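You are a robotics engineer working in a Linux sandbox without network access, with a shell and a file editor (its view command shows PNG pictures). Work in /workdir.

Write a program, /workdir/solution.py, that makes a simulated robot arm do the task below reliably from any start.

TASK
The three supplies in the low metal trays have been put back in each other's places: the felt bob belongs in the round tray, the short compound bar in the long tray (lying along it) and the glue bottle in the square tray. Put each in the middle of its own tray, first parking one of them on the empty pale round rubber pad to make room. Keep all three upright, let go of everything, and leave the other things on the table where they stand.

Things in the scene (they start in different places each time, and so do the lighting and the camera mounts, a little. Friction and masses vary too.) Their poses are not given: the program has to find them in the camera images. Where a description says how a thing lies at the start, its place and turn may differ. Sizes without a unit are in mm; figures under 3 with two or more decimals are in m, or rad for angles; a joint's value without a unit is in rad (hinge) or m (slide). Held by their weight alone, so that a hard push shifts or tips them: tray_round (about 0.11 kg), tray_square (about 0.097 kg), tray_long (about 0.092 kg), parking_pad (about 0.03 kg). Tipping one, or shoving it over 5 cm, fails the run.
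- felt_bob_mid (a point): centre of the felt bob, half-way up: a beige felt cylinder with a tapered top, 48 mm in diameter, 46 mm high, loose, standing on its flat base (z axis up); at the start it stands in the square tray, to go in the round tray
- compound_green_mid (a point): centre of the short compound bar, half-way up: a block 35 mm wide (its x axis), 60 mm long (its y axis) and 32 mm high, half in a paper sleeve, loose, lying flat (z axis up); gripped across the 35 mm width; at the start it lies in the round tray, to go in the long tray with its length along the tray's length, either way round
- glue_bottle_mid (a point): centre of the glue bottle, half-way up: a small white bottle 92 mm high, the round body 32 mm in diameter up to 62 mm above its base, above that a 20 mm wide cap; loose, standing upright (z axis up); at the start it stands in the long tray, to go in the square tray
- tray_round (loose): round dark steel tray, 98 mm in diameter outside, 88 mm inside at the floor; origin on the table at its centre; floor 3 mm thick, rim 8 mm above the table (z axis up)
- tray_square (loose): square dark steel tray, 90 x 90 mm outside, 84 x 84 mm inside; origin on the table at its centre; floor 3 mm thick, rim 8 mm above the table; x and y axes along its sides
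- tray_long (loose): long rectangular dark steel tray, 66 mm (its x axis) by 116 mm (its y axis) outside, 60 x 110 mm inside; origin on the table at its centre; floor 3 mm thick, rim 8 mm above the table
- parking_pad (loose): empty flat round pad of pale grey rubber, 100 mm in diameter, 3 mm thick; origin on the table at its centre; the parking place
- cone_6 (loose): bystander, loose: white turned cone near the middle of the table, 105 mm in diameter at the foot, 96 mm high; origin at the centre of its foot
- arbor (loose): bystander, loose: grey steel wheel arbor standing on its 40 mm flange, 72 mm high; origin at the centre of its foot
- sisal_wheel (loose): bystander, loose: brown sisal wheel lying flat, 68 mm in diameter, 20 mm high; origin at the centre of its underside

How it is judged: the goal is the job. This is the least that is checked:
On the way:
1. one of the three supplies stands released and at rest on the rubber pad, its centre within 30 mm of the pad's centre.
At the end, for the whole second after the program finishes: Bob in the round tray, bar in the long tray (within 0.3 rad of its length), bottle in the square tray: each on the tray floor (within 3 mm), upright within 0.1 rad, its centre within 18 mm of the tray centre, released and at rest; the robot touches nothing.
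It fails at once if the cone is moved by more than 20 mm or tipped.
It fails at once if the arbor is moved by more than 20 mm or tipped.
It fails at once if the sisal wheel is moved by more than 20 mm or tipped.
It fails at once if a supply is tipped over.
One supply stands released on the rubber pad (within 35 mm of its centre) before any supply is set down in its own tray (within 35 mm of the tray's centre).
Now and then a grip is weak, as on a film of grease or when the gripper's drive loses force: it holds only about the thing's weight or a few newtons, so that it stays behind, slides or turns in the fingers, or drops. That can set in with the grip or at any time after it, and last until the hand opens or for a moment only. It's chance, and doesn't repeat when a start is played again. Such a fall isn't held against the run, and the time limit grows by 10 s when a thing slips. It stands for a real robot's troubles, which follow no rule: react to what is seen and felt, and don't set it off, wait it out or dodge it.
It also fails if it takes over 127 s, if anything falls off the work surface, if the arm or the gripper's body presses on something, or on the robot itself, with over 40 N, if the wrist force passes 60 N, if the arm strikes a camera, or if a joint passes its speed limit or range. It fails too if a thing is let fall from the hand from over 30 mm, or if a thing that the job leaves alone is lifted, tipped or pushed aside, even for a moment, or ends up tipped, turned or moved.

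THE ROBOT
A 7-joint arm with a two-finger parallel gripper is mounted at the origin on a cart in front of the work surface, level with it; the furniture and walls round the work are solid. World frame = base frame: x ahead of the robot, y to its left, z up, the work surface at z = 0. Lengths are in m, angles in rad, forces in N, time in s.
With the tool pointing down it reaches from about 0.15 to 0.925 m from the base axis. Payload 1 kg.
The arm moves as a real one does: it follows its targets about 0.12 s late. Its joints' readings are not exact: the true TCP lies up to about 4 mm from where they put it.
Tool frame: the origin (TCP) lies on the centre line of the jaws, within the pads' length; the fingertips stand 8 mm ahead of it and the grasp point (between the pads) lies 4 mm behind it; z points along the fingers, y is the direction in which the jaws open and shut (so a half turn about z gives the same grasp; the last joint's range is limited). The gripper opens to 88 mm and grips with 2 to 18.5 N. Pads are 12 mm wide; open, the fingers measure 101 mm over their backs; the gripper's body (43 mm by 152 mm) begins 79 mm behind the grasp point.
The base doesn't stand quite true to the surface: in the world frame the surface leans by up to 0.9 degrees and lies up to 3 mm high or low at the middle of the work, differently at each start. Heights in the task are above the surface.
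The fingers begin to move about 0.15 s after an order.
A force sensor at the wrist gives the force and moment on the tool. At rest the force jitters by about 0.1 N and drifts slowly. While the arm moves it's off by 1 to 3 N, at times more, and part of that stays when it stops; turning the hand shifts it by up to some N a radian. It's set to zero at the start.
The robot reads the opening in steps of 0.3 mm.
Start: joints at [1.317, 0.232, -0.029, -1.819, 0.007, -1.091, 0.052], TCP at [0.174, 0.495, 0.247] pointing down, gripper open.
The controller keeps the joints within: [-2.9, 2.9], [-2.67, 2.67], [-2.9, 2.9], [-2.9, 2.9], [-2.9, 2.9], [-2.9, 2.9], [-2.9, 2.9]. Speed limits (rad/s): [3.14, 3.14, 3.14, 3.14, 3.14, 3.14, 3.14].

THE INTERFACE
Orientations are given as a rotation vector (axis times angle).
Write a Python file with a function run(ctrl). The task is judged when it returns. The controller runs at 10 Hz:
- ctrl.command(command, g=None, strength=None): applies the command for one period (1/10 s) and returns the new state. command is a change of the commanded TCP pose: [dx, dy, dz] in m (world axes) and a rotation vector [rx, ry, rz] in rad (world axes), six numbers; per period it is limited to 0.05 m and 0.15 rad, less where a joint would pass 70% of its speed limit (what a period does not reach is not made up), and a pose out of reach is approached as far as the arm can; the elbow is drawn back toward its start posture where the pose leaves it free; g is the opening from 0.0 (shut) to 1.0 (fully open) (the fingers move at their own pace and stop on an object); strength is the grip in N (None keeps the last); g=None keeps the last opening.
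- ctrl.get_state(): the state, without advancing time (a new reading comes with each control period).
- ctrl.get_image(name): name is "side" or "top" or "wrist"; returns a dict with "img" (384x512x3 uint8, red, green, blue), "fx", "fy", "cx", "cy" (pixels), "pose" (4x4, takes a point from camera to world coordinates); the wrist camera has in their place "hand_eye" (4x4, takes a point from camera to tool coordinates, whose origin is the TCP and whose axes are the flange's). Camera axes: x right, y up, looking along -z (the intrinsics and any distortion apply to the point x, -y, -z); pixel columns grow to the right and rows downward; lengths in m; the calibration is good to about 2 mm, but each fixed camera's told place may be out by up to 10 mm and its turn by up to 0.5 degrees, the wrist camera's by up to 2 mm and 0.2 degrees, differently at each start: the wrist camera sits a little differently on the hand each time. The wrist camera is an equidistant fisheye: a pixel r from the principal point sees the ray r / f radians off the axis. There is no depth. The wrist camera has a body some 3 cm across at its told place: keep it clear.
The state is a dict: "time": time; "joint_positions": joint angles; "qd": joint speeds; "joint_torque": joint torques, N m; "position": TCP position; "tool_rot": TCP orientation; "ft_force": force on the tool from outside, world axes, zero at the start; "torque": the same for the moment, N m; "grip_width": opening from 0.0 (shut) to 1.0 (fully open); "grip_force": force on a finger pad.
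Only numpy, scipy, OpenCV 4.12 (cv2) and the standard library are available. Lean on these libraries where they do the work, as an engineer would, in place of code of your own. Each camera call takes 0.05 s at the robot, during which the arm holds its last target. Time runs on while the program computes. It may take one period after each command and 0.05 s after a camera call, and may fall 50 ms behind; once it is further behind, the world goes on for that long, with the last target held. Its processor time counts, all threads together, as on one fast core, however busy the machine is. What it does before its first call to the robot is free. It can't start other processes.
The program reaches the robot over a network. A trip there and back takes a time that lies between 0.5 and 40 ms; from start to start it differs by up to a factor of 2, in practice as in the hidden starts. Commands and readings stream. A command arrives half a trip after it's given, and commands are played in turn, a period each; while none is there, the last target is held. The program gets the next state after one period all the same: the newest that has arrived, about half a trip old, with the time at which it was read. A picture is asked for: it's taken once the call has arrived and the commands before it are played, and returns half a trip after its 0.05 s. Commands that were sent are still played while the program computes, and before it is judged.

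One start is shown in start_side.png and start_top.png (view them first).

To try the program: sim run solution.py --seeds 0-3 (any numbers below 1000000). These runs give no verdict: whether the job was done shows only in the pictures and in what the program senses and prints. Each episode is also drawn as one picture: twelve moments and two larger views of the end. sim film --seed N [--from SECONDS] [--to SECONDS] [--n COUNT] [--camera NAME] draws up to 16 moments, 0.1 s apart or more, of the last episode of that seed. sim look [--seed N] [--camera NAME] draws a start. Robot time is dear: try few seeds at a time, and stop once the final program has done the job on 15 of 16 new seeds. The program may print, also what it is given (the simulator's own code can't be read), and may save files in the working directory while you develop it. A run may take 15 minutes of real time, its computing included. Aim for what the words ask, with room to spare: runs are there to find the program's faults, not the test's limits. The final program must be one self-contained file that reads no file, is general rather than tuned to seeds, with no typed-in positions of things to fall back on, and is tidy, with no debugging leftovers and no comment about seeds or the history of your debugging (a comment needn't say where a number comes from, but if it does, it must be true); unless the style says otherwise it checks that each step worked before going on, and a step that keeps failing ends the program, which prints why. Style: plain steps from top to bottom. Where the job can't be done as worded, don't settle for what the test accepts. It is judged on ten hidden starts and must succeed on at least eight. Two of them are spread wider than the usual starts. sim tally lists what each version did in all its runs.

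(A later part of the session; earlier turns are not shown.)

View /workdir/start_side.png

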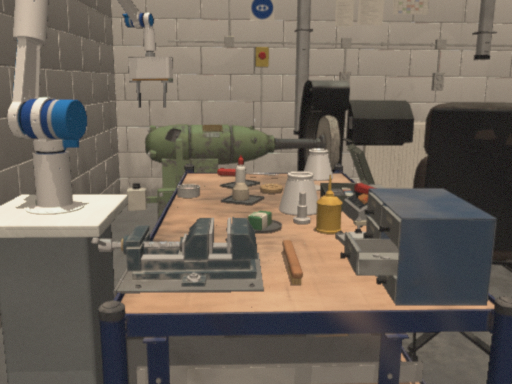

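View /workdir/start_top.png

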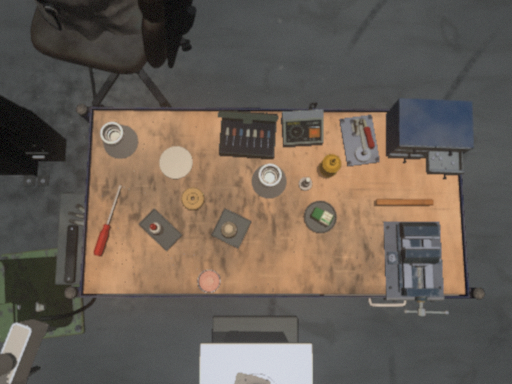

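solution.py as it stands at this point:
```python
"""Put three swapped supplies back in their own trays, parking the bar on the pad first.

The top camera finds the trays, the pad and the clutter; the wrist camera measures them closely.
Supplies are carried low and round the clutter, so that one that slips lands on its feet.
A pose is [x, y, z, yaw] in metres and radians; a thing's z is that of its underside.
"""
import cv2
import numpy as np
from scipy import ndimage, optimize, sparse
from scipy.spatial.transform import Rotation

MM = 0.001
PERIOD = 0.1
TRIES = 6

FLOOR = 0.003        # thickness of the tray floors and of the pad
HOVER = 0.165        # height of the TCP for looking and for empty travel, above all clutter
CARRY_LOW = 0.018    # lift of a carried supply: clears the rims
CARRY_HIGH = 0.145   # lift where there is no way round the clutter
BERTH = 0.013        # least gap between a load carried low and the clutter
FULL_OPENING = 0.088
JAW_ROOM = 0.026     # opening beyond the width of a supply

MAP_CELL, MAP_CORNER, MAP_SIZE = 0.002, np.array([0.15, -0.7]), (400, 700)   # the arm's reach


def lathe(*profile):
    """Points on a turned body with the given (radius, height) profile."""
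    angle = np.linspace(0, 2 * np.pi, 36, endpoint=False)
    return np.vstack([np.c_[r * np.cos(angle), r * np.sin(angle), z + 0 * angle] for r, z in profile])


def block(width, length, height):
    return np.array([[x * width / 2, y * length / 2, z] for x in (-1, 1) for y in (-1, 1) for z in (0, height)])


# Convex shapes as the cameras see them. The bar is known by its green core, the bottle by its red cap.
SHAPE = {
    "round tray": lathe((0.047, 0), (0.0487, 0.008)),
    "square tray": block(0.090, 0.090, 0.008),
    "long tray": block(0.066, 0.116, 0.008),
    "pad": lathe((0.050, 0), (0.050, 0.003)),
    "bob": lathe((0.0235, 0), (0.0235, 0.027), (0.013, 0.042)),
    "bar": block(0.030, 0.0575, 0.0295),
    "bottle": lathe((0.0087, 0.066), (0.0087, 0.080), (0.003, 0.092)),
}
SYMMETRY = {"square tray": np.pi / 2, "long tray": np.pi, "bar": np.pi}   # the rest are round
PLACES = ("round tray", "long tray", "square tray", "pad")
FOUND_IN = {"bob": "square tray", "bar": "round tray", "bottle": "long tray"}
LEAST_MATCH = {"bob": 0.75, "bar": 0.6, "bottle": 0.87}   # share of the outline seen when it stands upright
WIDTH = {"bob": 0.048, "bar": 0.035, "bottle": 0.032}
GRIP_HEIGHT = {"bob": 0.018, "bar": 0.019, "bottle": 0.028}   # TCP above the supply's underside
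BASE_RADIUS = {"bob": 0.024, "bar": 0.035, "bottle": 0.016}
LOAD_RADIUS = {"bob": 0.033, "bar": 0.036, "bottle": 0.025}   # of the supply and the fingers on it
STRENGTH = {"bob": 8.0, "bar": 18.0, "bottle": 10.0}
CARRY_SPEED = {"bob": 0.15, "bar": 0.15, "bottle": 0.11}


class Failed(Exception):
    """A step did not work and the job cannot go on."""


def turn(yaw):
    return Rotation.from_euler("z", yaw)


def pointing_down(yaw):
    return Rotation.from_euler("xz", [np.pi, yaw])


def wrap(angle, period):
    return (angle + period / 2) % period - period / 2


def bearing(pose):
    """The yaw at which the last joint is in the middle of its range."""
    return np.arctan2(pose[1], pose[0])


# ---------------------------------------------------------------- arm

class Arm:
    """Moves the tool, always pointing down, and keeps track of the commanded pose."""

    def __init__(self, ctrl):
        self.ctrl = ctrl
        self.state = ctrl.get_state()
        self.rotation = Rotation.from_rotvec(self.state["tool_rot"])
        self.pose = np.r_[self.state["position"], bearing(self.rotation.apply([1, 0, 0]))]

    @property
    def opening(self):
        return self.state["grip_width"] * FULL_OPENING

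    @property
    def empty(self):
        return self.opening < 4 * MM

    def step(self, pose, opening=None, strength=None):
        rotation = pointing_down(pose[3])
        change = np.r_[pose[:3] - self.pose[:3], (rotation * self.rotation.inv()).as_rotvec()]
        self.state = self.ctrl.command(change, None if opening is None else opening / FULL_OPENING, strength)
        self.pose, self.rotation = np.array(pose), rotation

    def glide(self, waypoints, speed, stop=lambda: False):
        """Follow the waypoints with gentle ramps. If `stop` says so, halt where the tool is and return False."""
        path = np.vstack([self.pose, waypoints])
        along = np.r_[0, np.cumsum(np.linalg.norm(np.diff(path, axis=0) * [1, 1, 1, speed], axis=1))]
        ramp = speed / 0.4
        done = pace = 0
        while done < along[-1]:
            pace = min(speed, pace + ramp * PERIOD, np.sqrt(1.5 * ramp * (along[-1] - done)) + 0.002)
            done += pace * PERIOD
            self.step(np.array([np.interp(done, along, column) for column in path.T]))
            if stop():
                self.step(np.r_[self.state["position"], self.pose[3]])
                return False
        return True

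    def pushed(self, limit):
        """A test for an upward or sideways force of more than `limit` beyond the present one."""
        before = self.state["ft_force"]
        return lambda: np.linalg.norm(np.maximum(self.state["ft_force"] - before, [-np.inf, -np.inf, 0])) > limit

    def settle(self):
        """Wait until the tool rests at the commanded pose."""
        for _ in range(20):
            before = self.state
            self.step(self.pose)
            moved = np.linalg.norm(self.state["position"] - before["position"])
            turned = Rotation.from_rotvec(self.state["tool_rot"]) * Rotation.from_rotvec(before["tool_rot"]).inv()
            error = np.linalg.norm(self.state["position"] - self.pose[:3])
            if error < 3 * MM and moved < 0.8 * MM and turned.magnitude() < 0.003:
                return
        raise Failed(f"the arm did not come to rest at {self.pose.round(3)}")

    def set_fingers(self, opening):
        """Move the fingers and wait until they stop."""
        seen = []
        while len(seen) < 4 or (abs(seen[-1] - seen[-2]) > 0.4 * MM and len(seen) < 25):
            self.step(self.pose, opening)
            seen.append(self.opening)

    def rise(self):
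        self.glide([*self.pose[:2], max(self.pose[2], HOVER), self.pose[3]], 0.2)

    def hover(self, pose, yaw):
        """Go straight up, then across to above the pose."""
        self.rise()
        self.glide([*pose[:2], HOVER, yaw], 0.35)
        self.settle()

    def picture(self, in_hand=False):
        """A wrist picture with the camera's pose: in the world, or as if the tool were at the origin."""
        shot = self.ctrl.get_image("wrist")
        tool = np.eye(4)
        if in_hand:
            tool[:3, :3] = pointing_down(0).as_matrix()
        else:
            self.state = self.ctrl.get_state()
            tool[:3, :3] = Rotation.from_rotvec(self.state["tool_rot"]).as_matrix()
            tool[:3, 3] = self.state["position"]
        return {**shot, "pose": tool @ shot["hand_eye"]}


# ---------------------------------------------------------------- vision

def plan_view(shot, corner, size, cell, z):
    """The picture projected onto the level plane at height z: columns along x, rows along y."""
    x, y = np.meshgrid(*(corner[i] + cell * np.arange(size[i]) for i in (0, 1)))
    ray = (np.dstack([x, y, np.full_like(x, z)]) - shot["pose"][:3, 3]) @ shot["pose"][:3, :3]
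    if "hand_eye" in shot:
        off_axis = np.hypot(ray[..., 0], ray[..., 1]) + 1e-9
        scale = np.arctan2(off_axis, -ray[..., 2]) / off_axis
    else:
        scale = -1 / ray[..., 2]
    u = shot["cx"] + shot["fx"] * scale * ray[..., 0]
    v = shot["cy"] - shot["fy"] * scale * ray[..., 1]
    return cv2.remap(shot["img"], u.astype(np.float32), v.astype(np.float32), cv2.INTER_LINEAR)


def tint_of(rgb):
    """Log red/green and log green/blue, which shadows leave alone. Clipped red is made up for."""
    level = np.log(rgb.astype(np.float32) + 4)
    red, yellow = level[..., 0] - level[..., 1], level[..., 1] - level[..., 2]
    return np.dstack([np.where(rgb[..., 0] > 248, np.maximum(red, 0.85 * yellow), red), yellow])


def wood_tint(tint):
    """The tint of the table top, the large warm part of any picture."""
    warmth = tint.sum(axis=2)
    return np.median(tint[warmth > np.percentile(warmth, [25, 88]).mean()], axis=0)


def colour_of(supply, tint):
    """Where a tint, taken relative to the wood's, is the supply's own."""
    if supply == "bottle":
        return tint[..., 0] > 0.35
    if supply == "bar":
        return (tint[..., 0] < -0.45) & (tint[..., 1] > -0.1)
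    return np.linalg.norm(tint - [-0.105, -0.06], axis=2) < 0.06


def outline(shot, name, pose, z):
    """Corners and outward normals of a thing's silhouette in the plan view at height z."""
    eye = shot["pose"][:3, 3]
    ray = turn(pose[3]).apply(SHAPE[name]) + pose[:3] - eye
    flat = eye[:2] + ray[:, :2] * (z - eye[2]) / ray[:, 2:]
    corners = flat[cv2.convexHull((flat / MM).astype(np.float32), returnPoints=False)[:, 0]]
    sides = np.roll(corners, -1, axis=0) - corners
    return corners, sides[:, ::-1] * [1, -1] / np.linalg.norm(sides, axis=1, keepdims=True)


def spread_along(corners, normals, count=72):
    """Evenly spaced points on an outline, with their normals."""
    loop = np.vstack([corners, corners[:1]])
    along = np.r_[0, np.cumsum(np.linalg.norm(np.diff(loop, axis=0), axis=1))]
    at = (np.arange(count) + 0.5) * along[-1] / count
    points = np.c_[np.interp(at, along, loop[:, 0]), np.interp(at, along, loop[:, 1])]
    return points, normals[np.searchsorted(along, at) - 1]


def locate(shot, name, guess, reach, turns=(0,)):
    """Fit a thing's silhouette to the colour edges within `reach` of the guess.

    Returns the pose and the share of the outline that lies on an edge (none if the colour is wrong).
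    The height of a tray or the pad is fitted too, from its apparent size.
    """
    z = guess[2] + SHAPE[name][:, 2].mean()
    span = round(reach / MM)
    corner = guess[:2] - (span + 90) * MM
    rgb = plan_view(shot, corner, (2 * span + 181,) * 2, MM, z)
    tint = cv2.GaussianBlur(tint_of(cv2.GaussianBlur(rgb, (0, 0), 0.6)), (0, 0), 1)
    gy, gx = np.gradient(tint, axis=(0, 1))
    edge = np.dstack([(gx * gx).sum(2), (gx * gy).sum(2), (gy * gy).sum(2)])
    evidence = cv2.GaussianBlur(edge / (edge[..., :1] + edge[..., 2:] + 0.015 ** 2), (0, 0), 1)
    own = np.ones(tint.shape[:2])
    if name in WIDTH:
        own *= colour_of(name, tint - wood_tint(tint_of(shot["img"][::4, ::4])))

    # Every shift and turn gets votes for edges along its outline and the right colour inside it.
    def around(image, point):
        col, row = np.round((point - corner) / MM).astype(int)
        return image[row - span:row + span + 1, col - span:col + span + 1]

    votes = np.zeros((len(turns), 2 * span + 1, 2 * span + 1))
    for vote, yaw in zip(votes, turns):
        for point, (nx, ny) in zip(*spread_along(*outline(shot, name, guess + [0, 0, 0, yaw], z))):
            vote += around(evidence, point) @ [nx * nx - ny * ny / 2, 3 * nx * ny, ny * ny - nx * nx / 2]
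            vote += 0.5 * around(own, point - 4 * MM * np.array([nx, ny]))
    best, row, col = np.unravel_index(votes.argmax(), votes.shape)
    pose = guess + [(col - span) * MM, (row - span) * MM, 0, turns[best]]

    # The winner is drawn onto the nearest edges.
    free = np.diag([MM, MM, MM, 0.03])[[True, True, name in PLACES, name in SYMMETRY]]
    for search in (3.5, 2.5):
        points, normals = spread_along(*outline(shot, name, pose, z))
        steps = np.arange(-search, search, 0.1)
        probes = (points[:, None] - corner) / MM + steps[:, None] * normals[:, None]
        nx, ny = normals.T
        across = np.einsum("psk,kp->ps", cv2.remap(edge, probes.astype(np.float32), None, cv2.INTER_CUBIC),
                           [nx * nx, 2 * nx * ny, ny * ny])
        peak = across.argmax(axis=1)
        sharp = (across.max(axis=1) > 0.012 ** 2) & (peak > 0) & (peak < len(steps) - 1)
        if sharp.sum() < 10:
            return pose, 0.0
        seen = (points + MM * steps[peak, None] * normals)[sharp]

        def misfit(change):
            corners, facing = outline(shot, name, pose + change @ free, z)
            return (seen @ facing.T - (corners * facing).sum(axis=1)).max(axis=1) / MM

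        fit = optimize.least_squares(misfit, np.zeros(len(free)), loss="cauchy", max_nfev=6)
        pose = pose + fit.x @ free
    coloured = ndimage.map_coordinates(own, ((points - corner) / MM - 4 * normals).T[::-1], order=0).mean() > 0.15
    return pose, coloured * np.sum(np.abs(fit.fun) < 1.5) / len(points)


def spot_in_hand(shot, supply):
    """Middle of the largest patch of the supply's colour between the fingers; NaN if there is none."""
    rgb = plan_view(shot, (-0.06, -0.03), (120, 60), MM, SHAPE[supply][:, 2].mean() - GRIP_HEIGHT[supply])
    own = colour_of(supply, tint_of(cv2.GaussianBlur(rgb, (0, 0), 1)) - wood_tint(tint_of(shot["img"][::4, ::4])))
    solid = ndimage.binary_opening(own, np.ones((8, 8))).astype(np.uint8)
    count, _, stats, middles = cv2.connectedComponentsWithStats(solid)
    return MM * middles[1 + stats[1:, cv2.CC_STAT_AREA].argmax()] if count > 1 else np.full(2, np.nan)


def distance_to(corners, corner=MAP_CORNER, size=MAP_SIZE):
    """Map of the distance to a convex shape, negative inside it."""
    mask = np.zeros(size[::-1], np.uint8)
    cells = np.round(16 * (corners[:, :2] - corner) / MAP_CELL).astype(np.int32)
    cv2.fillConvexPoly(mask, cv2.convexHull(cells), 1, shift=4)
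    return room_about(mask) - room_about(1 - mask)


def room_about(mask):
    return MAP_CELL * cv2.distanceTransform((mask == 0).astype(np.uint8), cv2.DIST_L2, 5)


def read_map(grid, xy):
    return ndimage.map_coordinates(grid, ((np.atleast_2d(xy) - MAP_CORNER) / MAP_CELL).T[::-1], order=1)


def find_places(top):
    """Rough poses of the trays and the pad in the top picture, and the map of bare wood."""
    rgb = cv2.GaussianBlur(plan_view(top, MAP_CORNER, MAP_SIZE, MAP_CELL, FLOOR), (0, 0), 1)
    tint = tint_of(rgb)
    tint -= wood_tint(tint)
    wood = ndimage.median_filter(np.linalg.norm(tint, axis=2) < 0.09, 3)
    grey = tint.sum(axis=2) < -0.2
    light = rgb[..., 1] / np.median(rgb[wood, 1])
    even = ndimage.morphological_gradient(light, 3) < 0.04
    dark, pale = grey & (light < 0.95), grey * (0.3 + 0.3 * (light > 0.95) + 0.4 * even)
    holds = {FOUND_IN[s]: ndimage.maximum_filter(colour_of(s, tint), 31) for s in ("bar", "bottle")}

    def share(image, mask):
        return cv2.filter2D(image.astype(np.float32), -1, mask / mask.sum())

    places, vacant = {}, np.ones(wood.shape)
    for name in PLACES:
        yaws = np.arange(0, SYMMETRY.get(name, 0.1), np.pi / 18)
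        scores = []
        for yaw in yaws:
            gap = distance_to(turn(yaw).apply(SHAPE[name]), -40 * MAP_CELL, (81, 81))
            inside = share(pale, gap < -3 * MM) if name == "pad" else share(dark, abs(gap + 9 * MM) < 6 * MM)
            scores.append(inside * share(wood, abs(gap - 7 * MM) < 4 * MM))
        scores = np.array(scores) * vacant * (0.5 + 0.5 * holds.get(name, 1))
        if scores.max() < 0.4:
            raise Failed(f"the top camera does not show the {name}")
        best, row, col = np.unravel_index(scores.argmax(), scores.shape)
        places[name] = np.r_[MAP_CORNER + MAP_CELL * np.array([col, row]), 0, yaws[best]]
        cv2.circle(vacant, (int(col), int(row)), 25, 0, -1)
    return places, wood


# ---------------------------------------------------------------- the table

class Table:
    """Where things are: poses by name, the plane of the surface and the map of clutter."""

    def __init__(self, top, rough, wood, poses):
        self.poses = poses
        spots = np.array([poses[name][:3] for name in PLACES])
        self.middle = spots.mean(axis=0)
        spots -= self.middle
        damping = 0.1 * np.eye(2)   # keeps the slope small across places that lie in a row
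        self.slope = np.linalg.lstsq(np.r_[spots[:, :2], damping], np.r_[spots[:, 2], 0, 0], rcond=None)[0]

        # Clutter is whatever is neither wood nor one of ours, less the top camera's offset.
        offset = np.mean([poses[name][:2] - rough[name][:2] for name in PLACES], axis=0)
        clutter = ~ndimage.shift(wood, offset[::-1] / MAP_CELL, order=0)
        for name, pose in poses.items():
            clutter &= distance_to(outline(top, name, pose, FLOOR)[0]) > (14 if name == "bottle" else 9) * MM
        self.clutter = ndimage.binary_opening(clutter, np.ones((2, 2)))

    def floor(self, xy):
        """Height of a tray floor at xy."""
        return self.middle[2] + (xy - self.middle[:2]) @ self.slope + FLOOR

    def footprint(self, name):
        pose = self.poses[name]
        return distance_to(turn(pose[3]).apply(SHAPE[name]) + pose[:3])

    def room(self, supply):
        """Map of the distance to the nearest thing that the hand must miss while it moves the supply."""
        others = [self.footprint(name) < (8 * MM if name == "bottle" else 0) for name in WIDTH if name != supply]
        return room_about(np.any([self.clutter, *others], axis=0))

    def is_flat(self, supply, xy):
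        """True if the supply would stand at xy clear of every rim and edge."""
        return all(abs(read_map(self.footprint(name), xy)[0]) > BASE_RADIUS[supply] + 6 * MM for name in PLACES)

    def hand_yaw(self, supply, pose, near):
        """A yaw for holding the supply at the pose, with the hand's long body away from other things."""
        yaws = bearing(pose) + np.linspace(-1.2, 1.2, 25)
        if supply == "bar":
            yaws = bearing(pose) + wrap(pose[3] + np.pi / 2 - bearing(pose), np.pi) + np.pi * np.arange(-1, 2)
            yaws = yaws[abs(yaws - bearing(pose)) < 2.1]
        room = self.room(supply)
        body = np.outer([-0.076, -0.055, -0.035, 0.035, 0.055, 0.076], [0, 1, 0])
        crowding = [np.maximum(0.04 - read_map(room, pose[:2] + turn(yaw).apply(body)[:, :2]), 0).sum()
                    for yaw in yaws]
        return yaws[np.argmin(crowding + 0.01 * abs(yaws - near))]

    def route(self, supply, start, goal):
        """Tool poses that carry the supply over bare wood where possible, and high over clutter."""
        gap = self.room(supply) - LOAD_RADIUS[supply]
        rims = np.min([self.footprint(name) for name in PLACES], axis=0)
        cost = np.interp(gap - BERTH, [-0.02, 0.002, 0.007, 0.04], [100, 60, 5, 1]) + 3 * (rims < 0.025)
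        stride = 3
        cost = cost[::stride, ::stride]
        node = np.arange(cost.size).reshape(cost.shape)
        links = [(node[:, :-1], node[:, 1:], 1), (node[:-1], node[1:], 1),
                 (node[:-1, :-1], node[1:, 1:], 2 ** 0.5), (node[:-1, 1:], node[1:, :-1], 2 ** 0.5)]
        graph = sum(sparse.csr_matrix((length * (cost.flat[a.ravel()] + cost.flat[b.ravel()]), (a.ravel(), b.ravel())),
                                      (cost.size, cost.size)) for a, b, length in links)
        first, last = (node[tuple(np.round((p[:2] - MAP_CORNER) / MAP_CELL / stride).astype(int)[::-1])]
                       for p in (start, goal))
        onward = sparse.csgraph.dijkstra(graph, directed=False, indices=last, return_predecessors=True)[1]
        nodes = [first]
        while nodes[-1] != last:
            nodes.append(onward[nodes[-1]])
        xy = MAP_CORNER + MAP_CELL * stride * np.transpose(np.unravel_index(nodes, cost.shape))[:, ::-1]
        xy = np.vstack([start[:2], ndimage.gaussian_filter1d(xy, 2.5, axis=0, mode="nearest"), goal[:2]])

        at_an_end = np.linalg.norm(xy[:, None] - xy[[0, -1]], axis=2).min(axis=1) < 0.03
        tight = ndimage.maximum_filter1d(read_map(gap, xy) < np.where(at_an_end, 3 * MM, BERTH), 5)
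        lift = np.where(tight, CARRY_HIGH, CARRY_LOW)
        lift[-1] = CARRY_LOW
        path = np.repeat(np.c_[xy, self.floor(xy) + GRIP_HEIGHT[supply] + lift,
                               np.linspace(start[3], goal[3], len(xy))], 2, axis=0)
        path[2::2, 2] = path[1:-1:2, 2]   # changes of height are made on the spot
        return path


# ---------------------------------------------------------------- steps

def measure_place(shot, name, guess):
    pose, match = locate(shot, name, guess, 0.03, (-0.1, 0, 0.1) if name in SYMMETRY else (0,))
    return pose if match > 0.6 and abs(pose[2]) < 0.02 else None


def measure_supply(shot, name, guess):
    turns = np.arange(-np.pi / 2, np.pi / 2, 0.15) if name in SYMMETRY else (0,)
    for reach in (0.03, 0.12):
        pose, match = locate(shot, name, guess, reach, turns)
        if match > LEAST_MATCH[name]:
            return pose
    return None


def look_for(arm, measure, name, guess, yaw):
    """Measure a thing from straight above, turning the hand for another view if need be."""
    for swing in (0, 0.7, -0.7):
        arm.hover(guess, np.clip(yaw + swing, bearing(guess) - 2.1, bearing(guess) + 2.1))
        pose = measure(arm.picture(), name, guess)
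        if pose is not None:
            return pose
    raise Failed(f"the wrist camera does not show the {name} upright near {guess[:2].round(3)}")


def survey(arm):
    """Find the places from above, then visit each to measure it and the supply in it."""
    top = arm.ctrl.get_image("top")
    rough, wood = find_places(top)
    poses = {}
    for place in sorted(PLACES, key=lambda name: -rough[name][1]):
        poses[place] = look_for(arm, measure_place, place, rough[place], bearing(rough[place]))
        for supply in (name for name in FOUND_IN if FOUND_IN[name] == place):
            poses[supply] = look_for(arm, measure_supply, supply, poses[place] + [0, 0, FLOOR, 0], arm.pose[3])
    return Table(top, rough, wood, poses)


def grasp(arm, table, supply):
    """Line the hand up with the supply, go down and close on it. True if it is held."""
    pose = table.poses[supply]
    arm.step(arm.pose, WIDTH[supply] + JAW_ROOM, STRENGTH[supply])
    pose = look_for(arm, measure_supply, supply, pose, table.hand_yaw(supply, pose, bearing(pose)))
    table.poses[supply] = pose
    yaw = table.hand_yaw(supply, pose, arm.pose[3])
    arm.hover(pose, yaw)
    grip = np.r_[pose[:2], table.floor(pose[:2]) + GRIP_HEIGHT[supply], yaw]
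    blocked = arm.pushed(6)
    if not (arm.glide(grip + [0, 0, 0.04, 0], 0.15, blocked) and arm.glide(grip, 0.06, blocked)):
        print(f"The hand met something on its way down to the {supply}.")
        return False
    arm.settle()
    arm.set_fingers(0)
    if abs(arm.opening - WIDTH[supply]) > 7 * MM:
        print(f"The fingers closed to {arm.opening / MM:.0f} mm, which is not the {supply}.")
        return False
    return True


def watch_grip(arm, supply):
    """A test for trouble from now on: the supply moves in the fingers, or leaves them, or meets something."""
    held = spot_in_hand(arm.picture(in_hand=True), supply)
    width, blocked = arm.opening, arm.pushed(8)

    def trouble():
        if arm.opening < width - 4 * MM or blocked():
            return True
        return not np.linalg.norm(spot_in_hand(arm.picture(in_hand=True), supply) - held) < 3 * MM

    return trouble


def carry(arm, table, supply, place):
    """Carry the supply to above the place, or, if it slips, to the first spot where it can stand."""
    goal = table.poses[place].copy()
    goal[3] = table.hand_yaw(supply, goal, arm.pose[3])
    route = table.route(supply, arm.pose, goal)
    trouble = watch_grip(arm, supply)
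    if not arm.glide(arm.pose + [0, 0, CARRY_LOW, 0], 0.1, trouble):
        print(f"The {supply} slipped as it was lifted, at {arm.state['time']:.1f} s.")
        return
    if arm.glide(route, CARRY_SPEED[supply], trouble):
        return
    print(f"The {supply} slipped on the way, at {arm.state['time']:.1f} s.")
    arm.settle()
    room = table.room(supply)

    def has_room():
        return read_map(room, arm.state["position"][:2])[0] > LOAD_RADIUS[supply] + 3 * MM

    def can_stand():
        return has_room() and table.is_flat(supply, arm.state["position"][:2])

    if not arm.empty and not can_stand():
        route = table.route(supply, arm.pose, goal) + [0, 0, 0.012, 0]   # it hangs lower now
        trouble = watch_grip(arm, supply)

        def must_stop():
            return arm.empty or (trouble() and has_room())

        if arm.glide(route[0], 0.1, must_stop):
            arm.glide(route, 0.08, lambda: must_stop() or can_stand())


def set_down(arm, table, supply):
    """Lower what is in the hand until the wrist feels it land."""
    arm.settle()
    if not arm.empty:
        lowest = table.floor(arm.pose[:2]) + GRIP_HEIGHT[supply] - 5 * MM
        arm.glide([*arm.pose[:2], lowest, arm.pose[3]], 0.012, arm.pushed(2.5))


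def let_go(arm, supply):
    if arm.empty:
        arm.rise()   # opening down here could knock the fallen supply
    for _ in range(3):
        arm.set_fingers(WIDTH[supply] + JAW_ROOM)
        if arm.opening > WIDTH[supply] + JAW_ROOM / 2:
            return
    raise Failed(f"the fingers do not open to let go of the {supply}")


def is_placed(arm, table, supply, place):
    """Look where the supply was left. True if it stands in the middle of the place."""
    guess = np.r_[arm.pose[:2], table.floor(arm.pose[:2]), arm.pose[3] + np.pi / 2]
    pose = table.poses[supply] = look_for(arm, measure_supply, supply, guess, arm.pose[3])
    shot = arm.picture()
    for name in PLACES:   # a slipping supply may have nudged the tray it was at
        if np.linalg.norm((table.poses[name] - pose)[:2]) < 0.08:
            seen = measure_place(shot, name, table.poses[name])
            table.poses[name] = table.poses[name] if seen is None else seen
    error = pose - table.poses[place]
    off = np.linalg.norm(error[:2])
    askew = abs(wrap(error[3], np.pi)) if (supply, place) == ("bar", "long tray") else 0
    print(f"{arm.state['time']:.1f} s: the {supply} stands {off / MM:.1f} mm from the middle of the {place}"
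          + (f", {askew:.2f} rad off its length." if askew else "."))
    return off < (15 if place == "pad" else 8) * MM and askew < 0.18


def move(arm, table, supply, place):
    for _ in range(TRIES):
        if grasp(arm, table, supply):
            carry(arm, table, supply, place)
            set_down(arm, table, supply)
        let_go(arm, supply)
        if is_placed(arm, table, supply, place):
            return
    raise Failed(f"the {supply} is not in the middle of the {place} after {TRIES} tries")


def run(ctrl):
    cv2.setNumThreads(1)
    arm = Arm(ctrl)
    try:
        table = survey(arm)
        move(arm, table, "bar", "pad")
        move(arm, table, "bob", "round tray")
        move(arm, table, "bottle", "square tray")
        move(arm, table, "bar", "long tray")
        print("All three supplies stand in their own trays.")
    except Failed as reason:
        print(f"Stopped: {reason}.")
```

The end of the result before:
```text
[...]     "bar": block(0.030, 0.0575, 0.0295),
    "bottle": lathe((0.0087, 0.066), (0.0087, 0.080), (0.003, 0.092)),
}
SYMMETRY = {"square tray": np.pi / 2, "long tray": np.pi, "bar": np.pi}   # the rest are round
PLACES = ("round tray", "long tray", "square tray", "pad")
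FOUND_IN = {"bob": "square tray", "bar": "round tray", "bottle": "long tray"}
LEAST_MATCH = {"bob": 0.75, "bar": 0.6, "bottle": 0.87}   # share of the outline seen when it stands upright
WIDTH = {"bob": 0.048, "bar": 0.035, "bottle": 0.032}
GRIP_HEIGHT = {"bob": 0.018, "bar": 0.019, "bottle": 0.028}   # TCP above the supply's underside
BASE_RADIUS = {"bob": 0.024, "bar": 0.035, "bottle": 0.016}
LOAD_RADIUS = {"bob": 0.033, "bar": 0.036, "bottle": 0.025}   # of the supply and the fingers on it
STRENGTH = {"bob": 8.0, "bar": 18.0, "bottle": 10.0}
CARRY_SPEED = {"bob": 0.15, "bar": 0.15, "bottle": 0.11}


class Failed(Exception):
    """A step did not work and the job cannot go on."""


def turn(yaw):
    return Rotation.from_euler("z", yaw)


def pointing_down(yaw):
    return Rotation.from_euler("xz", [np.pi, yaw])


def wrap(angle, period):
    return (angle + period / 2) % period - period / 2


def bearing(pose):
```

```bash
cd /workdir; python3 - <<'E'
s=open('solution.py').read()
def rep(a,b):
    global s
    assert s.count(a)==1,a
    s=s.replace(a,b)
a=s.index('LEAST_MATCH =');b=s.index('class Failed')
s=s[:a]+'''LEAST_MATCH = {"bob": 0.75, "bar": 0.55, "bottle": 0.93}      # share of the outline that must be seen
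WIDTH = {"bob": 0.048, "bar": 0.035, "bottle": 0.032}         # between the fingers
GRIP_HEIGHT = {"bob": 0.018, "bar": 0.022, "bottle": 0.028}   # of the TCP above the supply's underside
BASE_RADIUS = {"bob": 0.024, "bar": 0.035, "bottle": 0.016}
LOAD_RADIUS = {"bob": 0.033, "bar": 0.036, "bottle": 0.025}   # of the supply with the fingers on it
STRENGTH = {"bob": 8.0, "bar": 18.0, "bottle": 10.0}
CARRY_SPEED = {"bob": 0.15, "bar": 0.15, "bottle": 0.11}


'''+s[b:]
rep('''    def hand_yaw(self, supply, pose, near):''','''    def hand_yaw(self, supply, pose, near, any_way_round=False):''')
rep('''        if supply == "bar":
            yaws =''','''        if supply == "bar" and not any_way_round:
            yaws =''')
rep("table.hand_yaw(supply, goal, arm.pose[3])",'table.hand_yaw(supply, goal, arm.pose[3], any_way_round=place == "pad")')
rep("so that one that slips lands on its feet","so that one that slips has little way to fall")
rep('''    print(f"{arm.state['time']:.1f} s: the {supply} stands {off / MM:.1f} mm from the middle of the {place}"
          + (f", {askew:.2f} rad off its length." if askew else "."))''','''    print(f"The {supply} stands {off / MM:.1f} mm from the middle of the {place}"
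          + (f", {askew:.2f} rad off its length." if askew else "."))''')
open('solution.py','w').write(s)
E
sed -n 75,600p solution.py; awk 'length>120' solution.py
```

```text
def bearing(pose):
    """The yaw at which the last joint is in the middle of its range."""
    return np.arctan2(pose[1], pose[0])


# ---------------------------------------------------------------- arm

class Arm:
    """Moves the tool, always pointing down, and keeps track of the commanded pose."""

    def __init__(self, ctrl):
        self.ctrl = ctrl
        self.state = ctrl.get_state()
        self.rotation = Rotation.from_rotvec(self.state["tool_rot"])
        self.pose = np.r_[self.state["position"], bearing(self.rotation.apply([1, 0, 0]))]

    @property
    def opening(self):
        return self.state["grip_width"] * FULL_OPENING

    @property
    def empty(self):
        return self.opening < 4 * MM

    def step(self, pose, opening=None, strength=None):
        rotation = pointing_down(pose[3])
        change = np.r_[pose[:3] - self.pose[:3], (rotation * self.rotation.inv()).as_rotvec()]
        self.state = self.ctrl.command(change, None if opening is None else opening / FULL_OPENING, strength)
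        self.pose, self.rotation = np.array(pose), rotation

    def glide(self, waypoints, speed, stop=lambda: False):
        """Follow the waypoints with gentle ramps. If `stop` says so, halt where the tool is and return False."""
        path = np.vstack([self.pose, waypoints])
        along = np.r_[0, np.cumsum(np.linalg.norm(np.diff(path, axis=0) * [1, 1, 1, speed], axis=1))]
        ramp = speed / 0.4
        done = pace = 0
        while done < along[-1]:
            pace = min(speed, pace + ramp * PERIOD, np.sqrt(1.5 * ramp * (along[-1] - done)) + 0.002)
            done += pace * PERIOD
            self.step(np.array([np.interp(done, along, column) for column in path.T]))
            if stop():
                self.step(np.r_[self.state["position"], self.pose[3]])
                return False
        return True

    def pushed(self, limit):
        """A test for an upward or sideways force of more than `limit` beyond the present one."""
        before = self.state["ft_force"]
        return lambda: np.linalg.norm(np.maximum(self.state["ft_force"] - before, [-np.inf, -np.inf, 0])) > limit

    def settle(self):
        """Wait until the tool rests at the commanded pose."""
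        for _ in range(20):
            before = self.state
            self.step(self.pose)
            moved = np.linalg.norm(self.state["position"] - before["position"])
            turned = Rotation.from_rotvec(self.state["tool_rot"]) * Rotation.from_rotvec(before["tool_rot"]).inv()
            error = np.linalg.norm(self.state["position"] - self.pose[:3])
            if error < 3 * MM and moved < 0.8 * MM and turned.magnitude() < 0.003:
                return
        raise Failed(f"the arm did not come to rest at {self.pose.round(3)}")

    def set_fingers(self, opening):
        """Move the fingers and wait until they stop."""
        seen = []
        while len(seen) < 4 or (abs(seen[-1] - seen[-2]) > 0.4 * MM and len(seen) < 25):
            self.step(self.pose, opening)
            seen.append(self.opening)

    def rise(self):
        self.glide([*self.pose[:2], max(self.pose[2], HOVER), self.pose[3]], 0.2)

    def hover(self, pose, yaw):
        """Go straight up, then across to above the pose."""
        self.rise()
        self.glide([*pose[:2], HOVER, yaw], 0.35)
        self.settle()

    def picture(self, in_hand=False):
        """A wrist picture with the camera's pose: in the world, or as if the tool were at the origin."""
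        shot = self.ctrl.get_image("wrist")
        tool = np.eye(4)
        if in_hand:
            tool[:3, :3] = pointing_down(0).as_matrix()
        else:
            self.state = self.ctrl.get_state()
            tool[:3, :3] = Rotation.from_rotvec(self.state["tool_rot"]).as_matrix()
            tool[:3, 3] = self.state["position"]
        return {**shot, "pose": tool @ shot["hand_eye"]}


# ---------------------------------------------------------------- vision

def plan_view(shot, corner, size, cell, z):
    """The picture projected onto the level plane at height z: columns along x, rows along y."""
    x, y = np.meshgrid(*(corner[i] + cell * np.arange(size[i]) for i in (0, 1)))
    ray = (np.dstack([x, y, np.full_like(x, z)]) - shot["pose"][:3, 3]) @ shot["pose"][:3, :3]
    if "hand_eye" in shot:
        off_axis = np.hypot(ray[..., 0], ray[..., 1]) + 1e-9
        scale = np.arctan2(off_axis, -ray[..., 2]) / off_axis
    else:
        scale = -1 / ray[..., 2]
    u = shot["cx"] + shot["fx"] * scale * ray[..., 0]
    v = shot["cy"] - shot["fy"] * scale * ray[..., 1]
    return cv2.remap(shot["img"], u.astype(np.float32), v.astype(np.float32), cv2.INTER_LINEAR)


def tint_of(rgb):
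    """Log red/green and log green/blue, which shadows leave alone. Clipped red is made up for."""
    level = np.log(rgb.astype(np.float32) + 4)
    red, yellow = level[..., 0] - level[..., 1], level[..., 1] - level[..., 2]
    return np.dstack([np.where(rgb[..., 0] > 248, np.maximum(red, 0.85 * yellow), red), yellow])


def wood_tint(tint):
    """The tint of the table top, the large warm part of any picture."""
    warmth = tint.sum(axis=2)
    return np.median(tint[warmth > np.percentile(warmth, [25, 88]).mean()], axis=0)


def colour_of(supply, tint):
    """Where a tint, taken relative to the wood's, is the supply's own."""
    if supply == "bottle":
        return tint[..., 0] > 0.35
    if supply == "bar":
        return (tint[..., 0] < -0.45) & (tint[..., 1] > -0.1)
    return np.linalg.norm(tint - [-0.105, -0.06], axis=2) < 0.06


def outline(shot, name, pose, z):
    """Corners and outward normals of a thing's silhouette in the plan view at height z."""
    eye = shot["pose"][:3, 3]
    ray = turn(pose[3]).apply(SHAPE[name]) + pose[:3] - eye
    flat = eye[:2] + ray[:, :2] * (z - eye[2]) / ray[:, 2:]
    corners = flat[cv2.convexHull((flat / MM).astype(np.float32), returnPoints=False)[:, 0]]
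    sides = np.roll(corners, -1, axis=0) - corners
    return corners, sides[:, ::-1] * [1, -1] / np.linalg.norm(sides, axis=1, keepdims=True)


def spread_along(corners, normals, count=72):
    """Evenly spaced points on an outline, with their normals."""
    loop = np.vstack([corners, corners[:1]])
    along = np.r_[0, np.cumsum(np.linalg.norm(np.diff(loop, axis=0), axis=1))]
    at = (np.arange(count) + 0.5) * along[-1] / count
    points = np.c_[np.interp(at, along, loop[:, 0]), np.interp(at, along, loop[:, 1])]
    return points, normals[np.searchsorted(along, at) - 1]


def locate(shot, name, guess, reach, turns=(0,)):
    """Fit a thing's silhouette to the colour edges within `reach` of the guess.

    Returns the pose and the share of the outline that lies on an edge (none if the colour is wrong).
    The height of a tray or the pad is fitted too, from its apparent size.
    """
    z = guess[2] + SHAPE[name][:, 2].mean()
    span = round(reach / MM)
    corner = guess[:2] - (span + 90) * MM
    rgb = plan_view(shot, corner, (2 * span + 181,) * 2, MM, z)
    tint = cv2.GaussianBlur(tint_of(cv2.GaussianBlur(rgb, (0, 0), 0.6)), (0, 0), 1)
    gy, gx = np.gradient(tint, axis=(0, 1))
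    edge = np.dstack([(gx * gx).sum(2), (gx * gy).sum(2), (gy * gy).sum(2)])
    evidence = cv2.GaussianBlur(edge / (edge[..., :1] + edge[..., 2:] + 0.015 ** 2), (0, 0), 1)
    own = np.ones(tint.shape[:2])
    if name in WIDTH:
        own *= colour_of(name, tint - wood_tint(tint_of(shot["img"][::4, ::4])))

    # Every shift and turn gets votes for edges along its outline and the right colour inside it.
    def around(image, point):
        col, row = np.round((point - corner) / MM).astype(int)
        return image[row - span:row + span + 1, col - span:col + span + 1]

    votes = np.zeros((len(turns), 2 * span + 1, 2 * span + 1))
    for vote, yaw in zip(votes, turns):
        for point, (nx, ny) in zip(*spread_along(*outline(shot, name, guess + [0, 0, 0, yaw], z))):
            vote += around(evidence, point) @ [nx * nx - ny * ny / 2, 3 * nx * ny, ny * ny - nx * nx / 2]
            vote += 0.5 * around(own, point - 4 * MM * np.array([nx, ny]))
    best, row, col = np.unravel_index(votes.argmax(), votes.shape)
    pose = guess + [(col - span) * MM, (row - span) * MM, 0, turns[best]]

    # The winner is drawn onto the nearest edges.
    free = np.diag([MM, MM, MM, 0.03])[[True, True, name in PLACES, name in SYMMETRY]]
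    for search in (3.5, 2.5):
        points, normals = spread_along(*outline(shot, name, pose, z))
        steps = np.arange(-search, search, 0.1)
        probes = (points[:, None] - corner) / MM + steps[:, None] * normals[:, None]
        nx, ny = normals.T
        across = np.einsum("psk,kp->ps", cv2.remap(edge, probes.astype(np.float32), None, cv2.INTER_CUBIC),
                           [nx * nx, 2 * nx * ny, ny * ny])
        peak = across.argmax(axis=1)
        sharp = (across.max(axis=1) > 0.012 ** 2) & (peak > 0) & (peak < len(steps) - 1)
        if sharp.sum() < 10:
            return pose, 0.0
        seen = (points + MM * steps[peak, None] * normals)[sharp]

        def misfit(change):
            corners, facing = outline(shot, name, pose + change @ free, z)
            return (seen @ facing.T - (corners * facing).sum(axis=1)).max(axis=1) / MM

        fit = optimize.least_squares(misfit, np.zeros(len(free)), loss="cauchy", max_nfev=6)
        pose = pose + fit.x @ free
    coloured = ndimage.map_coordinates(own, ((points - corner) / MM - 4 * normals).T[::-1], order=0).mean() > 0.15
    return pose, coloured * np.sum(np.abs(fit.fun) < 1.5) / len(points)


def spot_in_hand(shot, supply):
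    """Middle of the largest patch of the supply's colour between the fingers; NaN if there is none."""
    rgb = plan_view(shot, (-0.06, -0.03), (120, 60), MM, SHAPE[supply][:, 2].mean() - GRIP_HEIGHT[supply])
    own = colour_of(supply, tint_of(cv2.GaussianBlur(rgb, (0, 0), 1)) - wood_tint(tint_of(shot["img"][::4, ::4])))
    solid = ndimage.binary_opening(own, np.ones((8, 8))).astype(np.uint8)
    count, _, stats, middles = cv2.connectedComponentsWithStats(solid)
    return MM * middles[1 + stats[1:, cv2.CC_STAT_AREA].argmax()] if count > 1 else np.full(2, np.nan)


def distance_to(corners, corner=MAP_CORNER, size=MAP_SIZE):
    """Map of the distance to a convex shape, negative inside it."""
    mask = np.zeros(size[::-1], np.uint8)
    cells = np.round(16 * (corners[:, :2] - corner) / MAP_CELL).astype(np.int32)
    cv2.fillConvexPoly(mask, cv2.convexHull(cells), 1, shift=4)
    return room_about(mask) - room_about(1 - mask)


def room_about(mask):
    return MAP_CELL * cv2.distanceTransform((mask == 0).astype(np.uint8), cv2.DIST_L2, 5)


def read_map(grid, xy):
    return ndimage.map_coordinates(grid, ((np.atleast_2d(xy) - MAP_CORNER) / MAP_CELL).T[::-1], order=1)


def find_places(top):
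    """Rough poses of the trays and the pad in the top picture, and the map of bare wood."""
    rgb = cv2.GaussianBlur(plan_view(top, MAP_CORNER, MAP_SIZE, MAP_CELL, FLOOR), (0, 0), 1)
    tint = tint_of(rgb)
    tint -= wood_tint(tint)
    wood = ndimage.median_filter(np.linalg.norm(tint, axis=2) < 0.09, 3)
    grey = tint.sum(axis=2) < -0.2
    light = rgb[..., 1] / np.median(rgb[wood, 1])
    even = ndimage.morphological_gradient(light, 3) < 0.04
    dark, pale = grey & (light < 0.95), grey * (0.3 + 0.3 * (light > 0.95) + 0.4 * even)
    holds = {FOUND_IN[s]: ndimage.maximum_filter(colour_of(s, tint), 31) for s in ("bar", "bottle")}

    def share(image, mask):
        return cv2.filter2D(image.astype(np.float32), -1, mask / mask.sum())

    places, vacant = {}, np.ones(wood.shape)
    for name in PLACES:
        yaws = np.arange(0, SYMMETRY.get(name, 0.1), np.pi / 18)
        scores = []
        for yaw in yaws:
            gap = distance_to(turn(yaw).apply(SHAPE[name]), -40 * MAP_CELL, (81, 81))
            inside = share(pale, gap < -3 * MM) if name == "pad" else share(dark, abs(gap + 9 * MM) < 6 * MM)
            scores.append(inside * share(wood, abs(gap - 7 * MM) < 4 * MM))
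        scores = np.array(scores) * vacant * (0.5 + 0.5 * holds.get(name, 1))
        if scores.max() < 0.4:
            raise Failed(f"the top camera does not show the {name}")
        best, row, col = np.unravel_index(scores.argmax(), scores.shape)
        places[name] = np.r_[MAP_CORNER + MAP_CELL * np.array([col, row]), 0, yaws[best]]
        cv2.circle(vacant, (int(col), int(row)), 25, 0, -1)
    return places, wood


# ---------------------------------------------------------------- the table

class Table:
    """Where things are: poses by name, the plane of the surface and the map of clutter."""

    def __init__(self, top, rough, wood, poses):
        self.poses = poses
        spots = np.array([poses[name][:3] for name in PLACES])
        self.middle = spots.mean(axis=0)
        spots -= self.middle
        damping = 0.1 * np.eye(2)   # keeps the slope small across places that lie in a row
        self.slope = np.linalg.lstsq(np.r_[spots[:, :2], damping], np.r_[spots[:, 2], 0, 0], rcond=None)[0]

        # Clutter is whatever is neither wood nor one of ours, less the top camera's offset.
        offset = np.mean([poses[name][:2] - rough[name][:2] for name in PLACES], axis=0)
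        clutter = ~ndimage.shift(wood, offset[::-1] / MAP_CELL, order=0)
        for name, pose in poses.items():
            clutter &= distance_to(outline(top, name, pose, FLOOR)[0]) > (14 if name == "bottle" else 9) * MM
        self.clutter = ndimage.binary_opening(clutter, np.ones((2, 2)))

    def floor(self, xy):
        """Height of a tray floor at xy."""
        return self.middle[2] + (xy - self.middle[:2]) @ self.slope + FLOOR

    def footprint(self, name):
        pose = self.poses[name]
        return distance_to(turn(pose[3]).apply(SHAPE[name]) + pose[:3])

    def room(self, supply):
        """Map of the distance to the nearest thing that the hand must miss while it moves the supply."""
        others = [self.footprint(name) < (8 * MM if name == "bottle" else 0) for name in WIDTH if name != supply]
        return room_about(np.any([self.clutter, *others], axis=0))

    def is_flat(self, supply, xy):
        """True if the supply would stand at xy clear of every rim and edge."""
        return all(abs(read_map(self.footprint(name), xy)[0]) > BASE_RADIUS[supply] + 6 * MM for name in PLACES)

    def hand_yaw(self, supply, pose, near, any_way_round=False):
        """A yaw for holding the supply at the pose, with the hand's long body away from other things."""
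        yaws = bearing(pose) + np.linspace(-1.2, 1.2, 25)
        if supply == "bar" and not any_way_round:
            yaws = bearing(pose) + wrap(pose[3] + np.pi / 2 - bearing(pose), np.pi) + np.pi * np.arange(-1, 2)
            yaws = yaws[abs(yaws - bearing(pose)) < 2.1]
        room = self.room(supply)
        body = np.outer([-0.076, -0.055, -0.035, 0.035, 0.055, 0.076], [0, 1, 0])
        crowding = [np.maximum(0.04 - read_map(room, pose[:2] + turn(yaw).apply(body)[:, :2]), 0).sum()
                    for yaw in yaws]
        return yaws[np.argmin(crowding + 0.01 * abs(yaws - near))]

    def route(self, supply, start, goal):
        """Tool poses that carry the supply over bare wood where possible, and high over clutter."""
        gap = self.room(supply) - LOAD_RADIUS[supply]
        rims = np.min([self.footprint(name) for name in PLACES], axis=0)
        cost = np.interp(gap - BERTH, [-0.02, 0.002, 0.007, 0.04], [100, 60, 5, 1]) + 3 * (rims < 0.025)
        stride = 3
        cost = cost[::stride, ::stride]
        node = np.arange(cost.size).reshape(cost.shape)
        links = [(node[:, :-1], node[:, 1:], 1), (node[:-1], node[1:], 1),
                 (node[:-1, :-1], node[1:, 1:], 2 ** 0.5), (node[:-1, 1:], node[1:, :-1], 2 ** 0.5)]
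        graph = sum(sparse.csr_matrix((length * (cost.flat[a.ravel()] + cost.flat[b.ravel()]), (a.ravel(), b.ravel())),
                                      (cost.size, cost.size)) for a, b, length in links)
        first, last = (node[tuple(np.round((p[:2] - MAP_CORNER) / MAP_CELL / stride).astype(int)[::-1])]
                       for p in (start, goal))
        onward = sparse.csgraph.dijkstra(graph, directed=False, indices=last, return_predecessors=True)[1]
        nodes = [first]
        while nodes[-1] != last:
            nodes.append(onward[nodes[-1]])
        xy = MAP_CORNER + MAP_CELL * stride * np.transpose(np.unravel_index(nodes, cost.shape))[:, ::-1]
        xy = np.vstack([start[:2], ndimage.gaussian_filter1d(xy, 2.5, axis=0, mode="nearest"), goal[:2]])

        at_an_end = np.linalg.norm(xy[:, None] - xy[[0, -1]], axis=2).min(axis=1) < 0.03
        tight = ndimage.maximum_filter1d(read_map(gap, xy) < np.where(at_an_end, 3 * MM, BERTH), 5)
        lift = np.where(tight, CARRY_HIGH, CARRY_LOW)
        lift[-1] = CARRY_LOW
        path = np.repeat(np.c_[xy, self.floor(xy) + GRIP_HEIGHT[supply] + lift,
                               np.linspace(start[3], goal[3], len(xy))], 2, axis=0)
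        path[2::2, 2] = path[1:-1:2, 2]   # changes of height are made on the spot
        return path


# ---------------------------------------------------------------- steps

def measure_place(shot, name, guess):
    pose, match = locate(shot, name, guess, 0.03, (-0.1, 0, 0.1) if name in SYMMETRY else (0,))
    return pose if match > 0.6 and abs(pose[2]) < 0.02 else None


def measure_supply(shot, name, guess):
    turns = np.arange(-np.pi / 2, np.pi / 2, 0.15) if name in SYMMETRY else (0,)
    for reach in (0.03, 0.12):
        pose, match = locate(shot, name, guess, reach, turns)
        if match > LEAST_MATCH[name]:
            return pose
    return None


def look_for(arm, measure, name, guess, yaw):
    """Measure a thing from straight above, turning the hand for another view if need be."""
    for swing in (0, 0.7, -0.7):
        arm.hover(guess, np.clip(yaw + swing, bearing(guess) - 2.1, bearing(guess) + 2.1))
        pose = measure(arm.picture(), name, guess)
        if pose is not None:
            return pose
    raise Failed(f"the wrist camera does not show the {name} upright near {guess[:2].round(3)}")


def survey(arm):
    """Find the places from above, then visit each to measure it and the supply in it."""
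    top = arm.ctrl.get_image("top")
    rough, wood = find_places(top)
    poses = {}
    for place in sorted(PLACES, key=lambda name: -rough[name][1]):
        poses[place] = look_for(arm, measure_place, place, rough[place], bearing(rough[place]))
        for supply in (name for name in FOUND_IN if FOUND_IN[name] == place):
            poses[supply] = look_for(arm, measure_supply, supply, poses[place] + [0, 0, FLOOR, 0], arm.pose[3])
    return Table(top, rough, wood, poses)


def grasp(arm, table, supply):
    """Line the hand up with the supply, go down and close on it. True if it is held."""
    pose = table.poses[supply]
    arm.step(arm.pose, WIDTH[supply] + JAW_ROOM, STRENGTH[supply])
    pose = look_for(arm, measure_supply, supply, pose, table.hand_yaw(supply, pose, bearing(pose)))
    table.poses[supply] = pose
    yaw = table.hand_yaw(supply, pose, arm.pose[3])
    arm.hover(pose, yaw)
    grip = np.r_[pose[:2], table.floor(pose[:2]) + GRIP_HEIGHT[supply], yaw]
    blocked = arm.pushed(6)
    if not (arm.glide(grip + [0, 0, 0.04, 0], 0.15, blocked) and arm.glide(grip, 0.06, blocked)):
        print(f"The hand met something on its way down to the {supply}.")
        return False
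    arm.settle()
    arm.set_fingers(0)
    if abs(arm.opening - WIDTH[supply]) > 7 * MM:
        print(f"The fingers closed to {arm.opening / MM:.0f} mm, which is not the {supply}.")
        return False
    return True


def watch_grip(arm, supply):
    """A test for trouble from now on: the supply moves in the fingers, or leaves them, or meets something."""
    held = spot_in_hand(arm.picture(in_hand=True), supply)
    width, blocked = arm.opening, arm.pushed(8)

    def trouble():
        if arm.opening < width - 4 * MM or blocked():
            return True
        return not np.linalg.norm(spot_in_hand(arm.picture(in_hand=True), supply) - held) < 3 * MM

    return trouble


def carry(arm, table, supply, place):
    """Carry the supply to above the place, or, if it slips, to the first spot where it can stand."""
    goal = table.poses[place].copy()
    goal[3] = table.hand_yaw(supply, goal, arm.pose[3], any_way_round=place == "pad")
    route = table.route(supply, arm.pose, goal)
    trouble = watch_grip(arm, supply)
    if not arm.glide(arm.pose + [0, 0, CARRY_LOW, 0], 0.1, trouble):
        print(f"The {supply} slipped as it was lifted, at {arm.state['time']:.1f} s.")
        return
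    if arm.glide(route, CARRY_SPEED[supply], trouble):
        return
    print(f"The {supply} slipped on the way, at {arm.state['time']:.1f} s.")
    arm.settle()
    room = table.room(supply)

    def has_room():
        return read_map(room, arm.state["position"][:2])[0] > LOAD_RADIUS[supply] + 3 * MM

    def can_stand():
        return has_room() and table.is_flat(supply, arm.state["position"][:2])

    if not arm.empty and not can_stand():
        route = table.route(supply, arm.pose, goal) + [0, 0, 0.012, 0]   # it hangs lower now
        trouble = watch_grip(arm, supply)

        def must_stop():
            return arm.empty or (trouble() and has_room())

        if arm.glide(route[0], 0.1, must_stop):
            arm.glide(route, 0.08, lambda: must_stop() or can_stand())


def set_down(arm, table, supply):
    """Lower what is in the hand until the wrist feels it land."""
    arm.settle()
    if not arm.empty:
        lowest = table.floor(arm.pose[:2]) + GRIP_HEIGHT[supply] - 5 * MM
        arm.glide([*arm.pose[:2], lowest, arm.pose[3]], 0.012, arm.pushed(2.5))


def let_go(arm, supply):
    if arm.empty:
        arm.rise()   # opening down here could knock the fallen supply
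    for _ in range(3):
        arm.set_fingers(WIDTH[supply] + JAW_ROOM)
        if arm.opening > WIDTH[supply] + JAW_ROOM / 2:
            return
    raise Failed(f"the fingers do not open to let go of the {supply}")


def is_placed(arm, table, supply, place):
    """Look where the supply was left. True if it stands in the middle of the place."""
    guess = np.r_[arm.pose[:2], table.floor(arm.pose[:2]), arm.pose[3] + np.pi / 2]
    pose = table.poses[supply] = look_for(arm, measure_supply, supply, guess, arm.pose[3])
    shot = arm.picture()
    for name in PLACES:   # a slipping supply may have nudged the tray it was at
        if np.linalg.norm((table.poses[name] - pose)[:2]) < 0.08:
            seen = measure_place(shot, name, table.poses[name])
            table.poses[name] = table.poses[name] if seen is None else seen
    error = pose - table.poses[place]
    off = np.linalg.norm(error[:2])
    askew = abs(wrap(error[3], np.pi)) if (supply, place) == ("bar", "long tray") else 0
    print(f"The {supply} stands {off / MM:.1f} mm from the middle of the {place}"
          + (f", {askew:.2f} rad off its length." if askew else "."))
    return off < (15 if place == "pad" else 8) * MM and askew < 0.18


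def move(arm, table, supply, place):
    for _ in range(TRIES):
        if grasp(arm, table, supply):
            carry(arm, table, supply, place)
            set_down(arm, table, supply)
        let_go(arm, supply)
        if is_placed(arm, table, supply, place):
            return
    raise Failed(f"the {supply} is not in the middle of the {place} after {TRIES} tries")


def run(ctrl):
    cv2.setNumThreads(1)
    arm = Arm(ctrl)
    try:
        table = survey(arm)
        move(arm, table, "bar", "pad")
        move(arm, table, "bob", "round tray")
        move(arm, table, "bottle", "square tray")
        move(arm, table, "bar", "long tray")
        print("All three supplies stand in their own trays.")
    except Failed as reason:
        print(f"Stopped: {reason}.")
```

```bash
cd /workdir; sed -i 's/arm.pushed(8)/arm.pushed(12)/' solution.py; md5sum solution.py; sim run solution.py --seeds 1000-1007
```

```text
1525d163b5014af4d6e4138515380a0d  solution.py
seed 1000: ran (68.21 s, 1.22 s of it while the program computed)
  peaks (forces smoothed over 0.04 s; joint_speed as a share of its limit): {'wrist_N': 10.51, 'joint_speed': 0.3}
  printed:
    The bar stands 2.7 mm from the middle of the pad.
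    The bob stands 0.4 mm from the middle of the round tray.
    The bottle stands 1.4 mm from the middle of the square tray.
    The bar stands 1.6 mm from the middle of the long tray, 0.02 rad off its length.
    All three supplies stand in their own trays.
seed 1001: ran (66.92 s, 1.17 s of it while the program computed)
  peaks (forces smoothed over 0.04 s; joint_speed as a share of its limit): {'wrist_N': 15.66, 'joint_speed': 0.36}
  printed:
    The bar stands 0.0 mm from the middle of the pad.
    The bob stands 0.7 mm from the middle of the round tray.
    The bottle stands 0.8 mm from the middle of the square tray.
    The bar stands 2.4 mm from the middle of the long tray, 0.03 rad off its length.
    All three supplies stand in their own trays.
seed 1002: ran (73.98 s, 1.15 s of it while the program computed)
  peaks (forces smoothed over 0.04 s; joint_speed as a share of its limit): {'wrist_N': 9.85, 'joint_speed': 0.33}
  printed:
    The bar stands 2.0 mm from the middle of the pad.
    The bob stands 1.7 mm from the middle of the round tray.
    The bottle stands 2.7 mm from the middle of the square tray.
    The bar stands 2.0 mm from the middle of the long tray, 0.07 rad off its length.
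    All three supplies stand in their own trays.
seed 1003: ran (76.95 s, 1.15 s of it while the program computed)
  peaks (forces smoothed over 0.04 s; joint_speed as a share of its limit): {'wrist_N': 9.4, 'joint_speed': 0.34}
  printed:
    The bar stands 2.0 mm from the middle of the pad.
    The bob stands 1.6 mm from the middle of the round tray.
    The bottle stands 1.2 mm from the middle of the square tray.
    The bar slipped as it was lifted, at 60.9 s.
    The bar stands 159.3 mm from the middle of the long tray, 0.74 rad off its length.
    The bar stands 2.7 mm from the middle of the long tray, 0.00 rad off its length.
    All three supplies stand in their own trays.
seed 1004: ran (83.28 s, 0.97 s of it while the program computed)
  peaks (forces smoothed over 0.04 s; joint_speed as a share of its limit): {'wrist_N': 8.66, 'joint_speed': 0.25}
  printed:
    The bar stands 1.6 mm from the middle of the pad.
    The bob slipped as it was lifted, at 29.4 s.
    The bob stands 632.1 mm from the middle of the round tray.
    The bob stands 2.0 mm from the middle of the round tray.
    The bottle stands 1.8 mm from the middle of the square tray.
    The bar stands 2.2 mm from the middle of the long tray, 0.01 rad off its length.
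    All three supplies stand in their own trays.
seed 1005: ran (69.08 s, 1.08 s of it while the program computed)
  peaks (forces smoothed over 0.04 s; joint_speed as a share of its limit): {'wrist_N': 11.52, 'joint_speed': 0.31}
  printed:
    The bar stands 2.2 mm from the middle of the pad.
    The bob stands 1.9 mm from the middle of the round tray.
    The bottle stands 1.6 mm from the middle of the square tray.
    The bar stands 1.3 mm from the middle of the long tray, 0.01 rad off its length.
    All three supplies stand in their own trays.
seed 1006: ran (74.22 s, 1.07 s of it while the program computed)
  peaks (forces smoothed over 0.04 s; joint_speed as a share of its limit): {'wrist_N': 12.14, 'joint_speed': 0.23}
  printed:
    The bar stands 2.0 mm from the middle of the pad.
    The bob stands 2.6 mm from the middle of the round tray.
    The bottle stands 2.5 mm from the middle of the square tray.
    The bar stands 1.4 mm from the middle of the long tray, 0.02 rad off its length.
    All three supplies stand in their own trays.
seed 1007: ran (65.84 s, 1.08 s of it while the program computed)
  peaks (forces smoothed over 0.04 s; joint_speed as a share of its limit): {'wrist_N': 11.03, 'joint_speed': 0.37}
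  printed:
    The bar stands 3.6 mm from the middle of the pad.
    The bob stands 3.0 mm from the middle of the round tray.
    The bottle stands 1.0 mm from the middle of the square tray.
    The bar stands 5.0 mm from the middle of the long tray, 0.01 rad off its length.
    All three supplies stand in their own trays.
seed 1000 drawn, picture: /workdir/pics/film_23_1000.png
seed 1001 drawn, picture: /workdir/pics/film_23_1001.png
seed 1002 drawn, picture: /workdir/pics/film_23_1002.png
seed 1003 drawn, picture: /workdir/pics/film_23_1003.png
seed 1004 drawn, picture: /workdir/pics/film_23_1004.png
seed 1005 drawn, picture: /workdir/pics/film_23_1005.png
seed 1006 drawn, picture: /workdir/pics/film_23_1006.png
seed 1007 drawn, picture: /workdir/pics/film_23_1007.png
8 run
```

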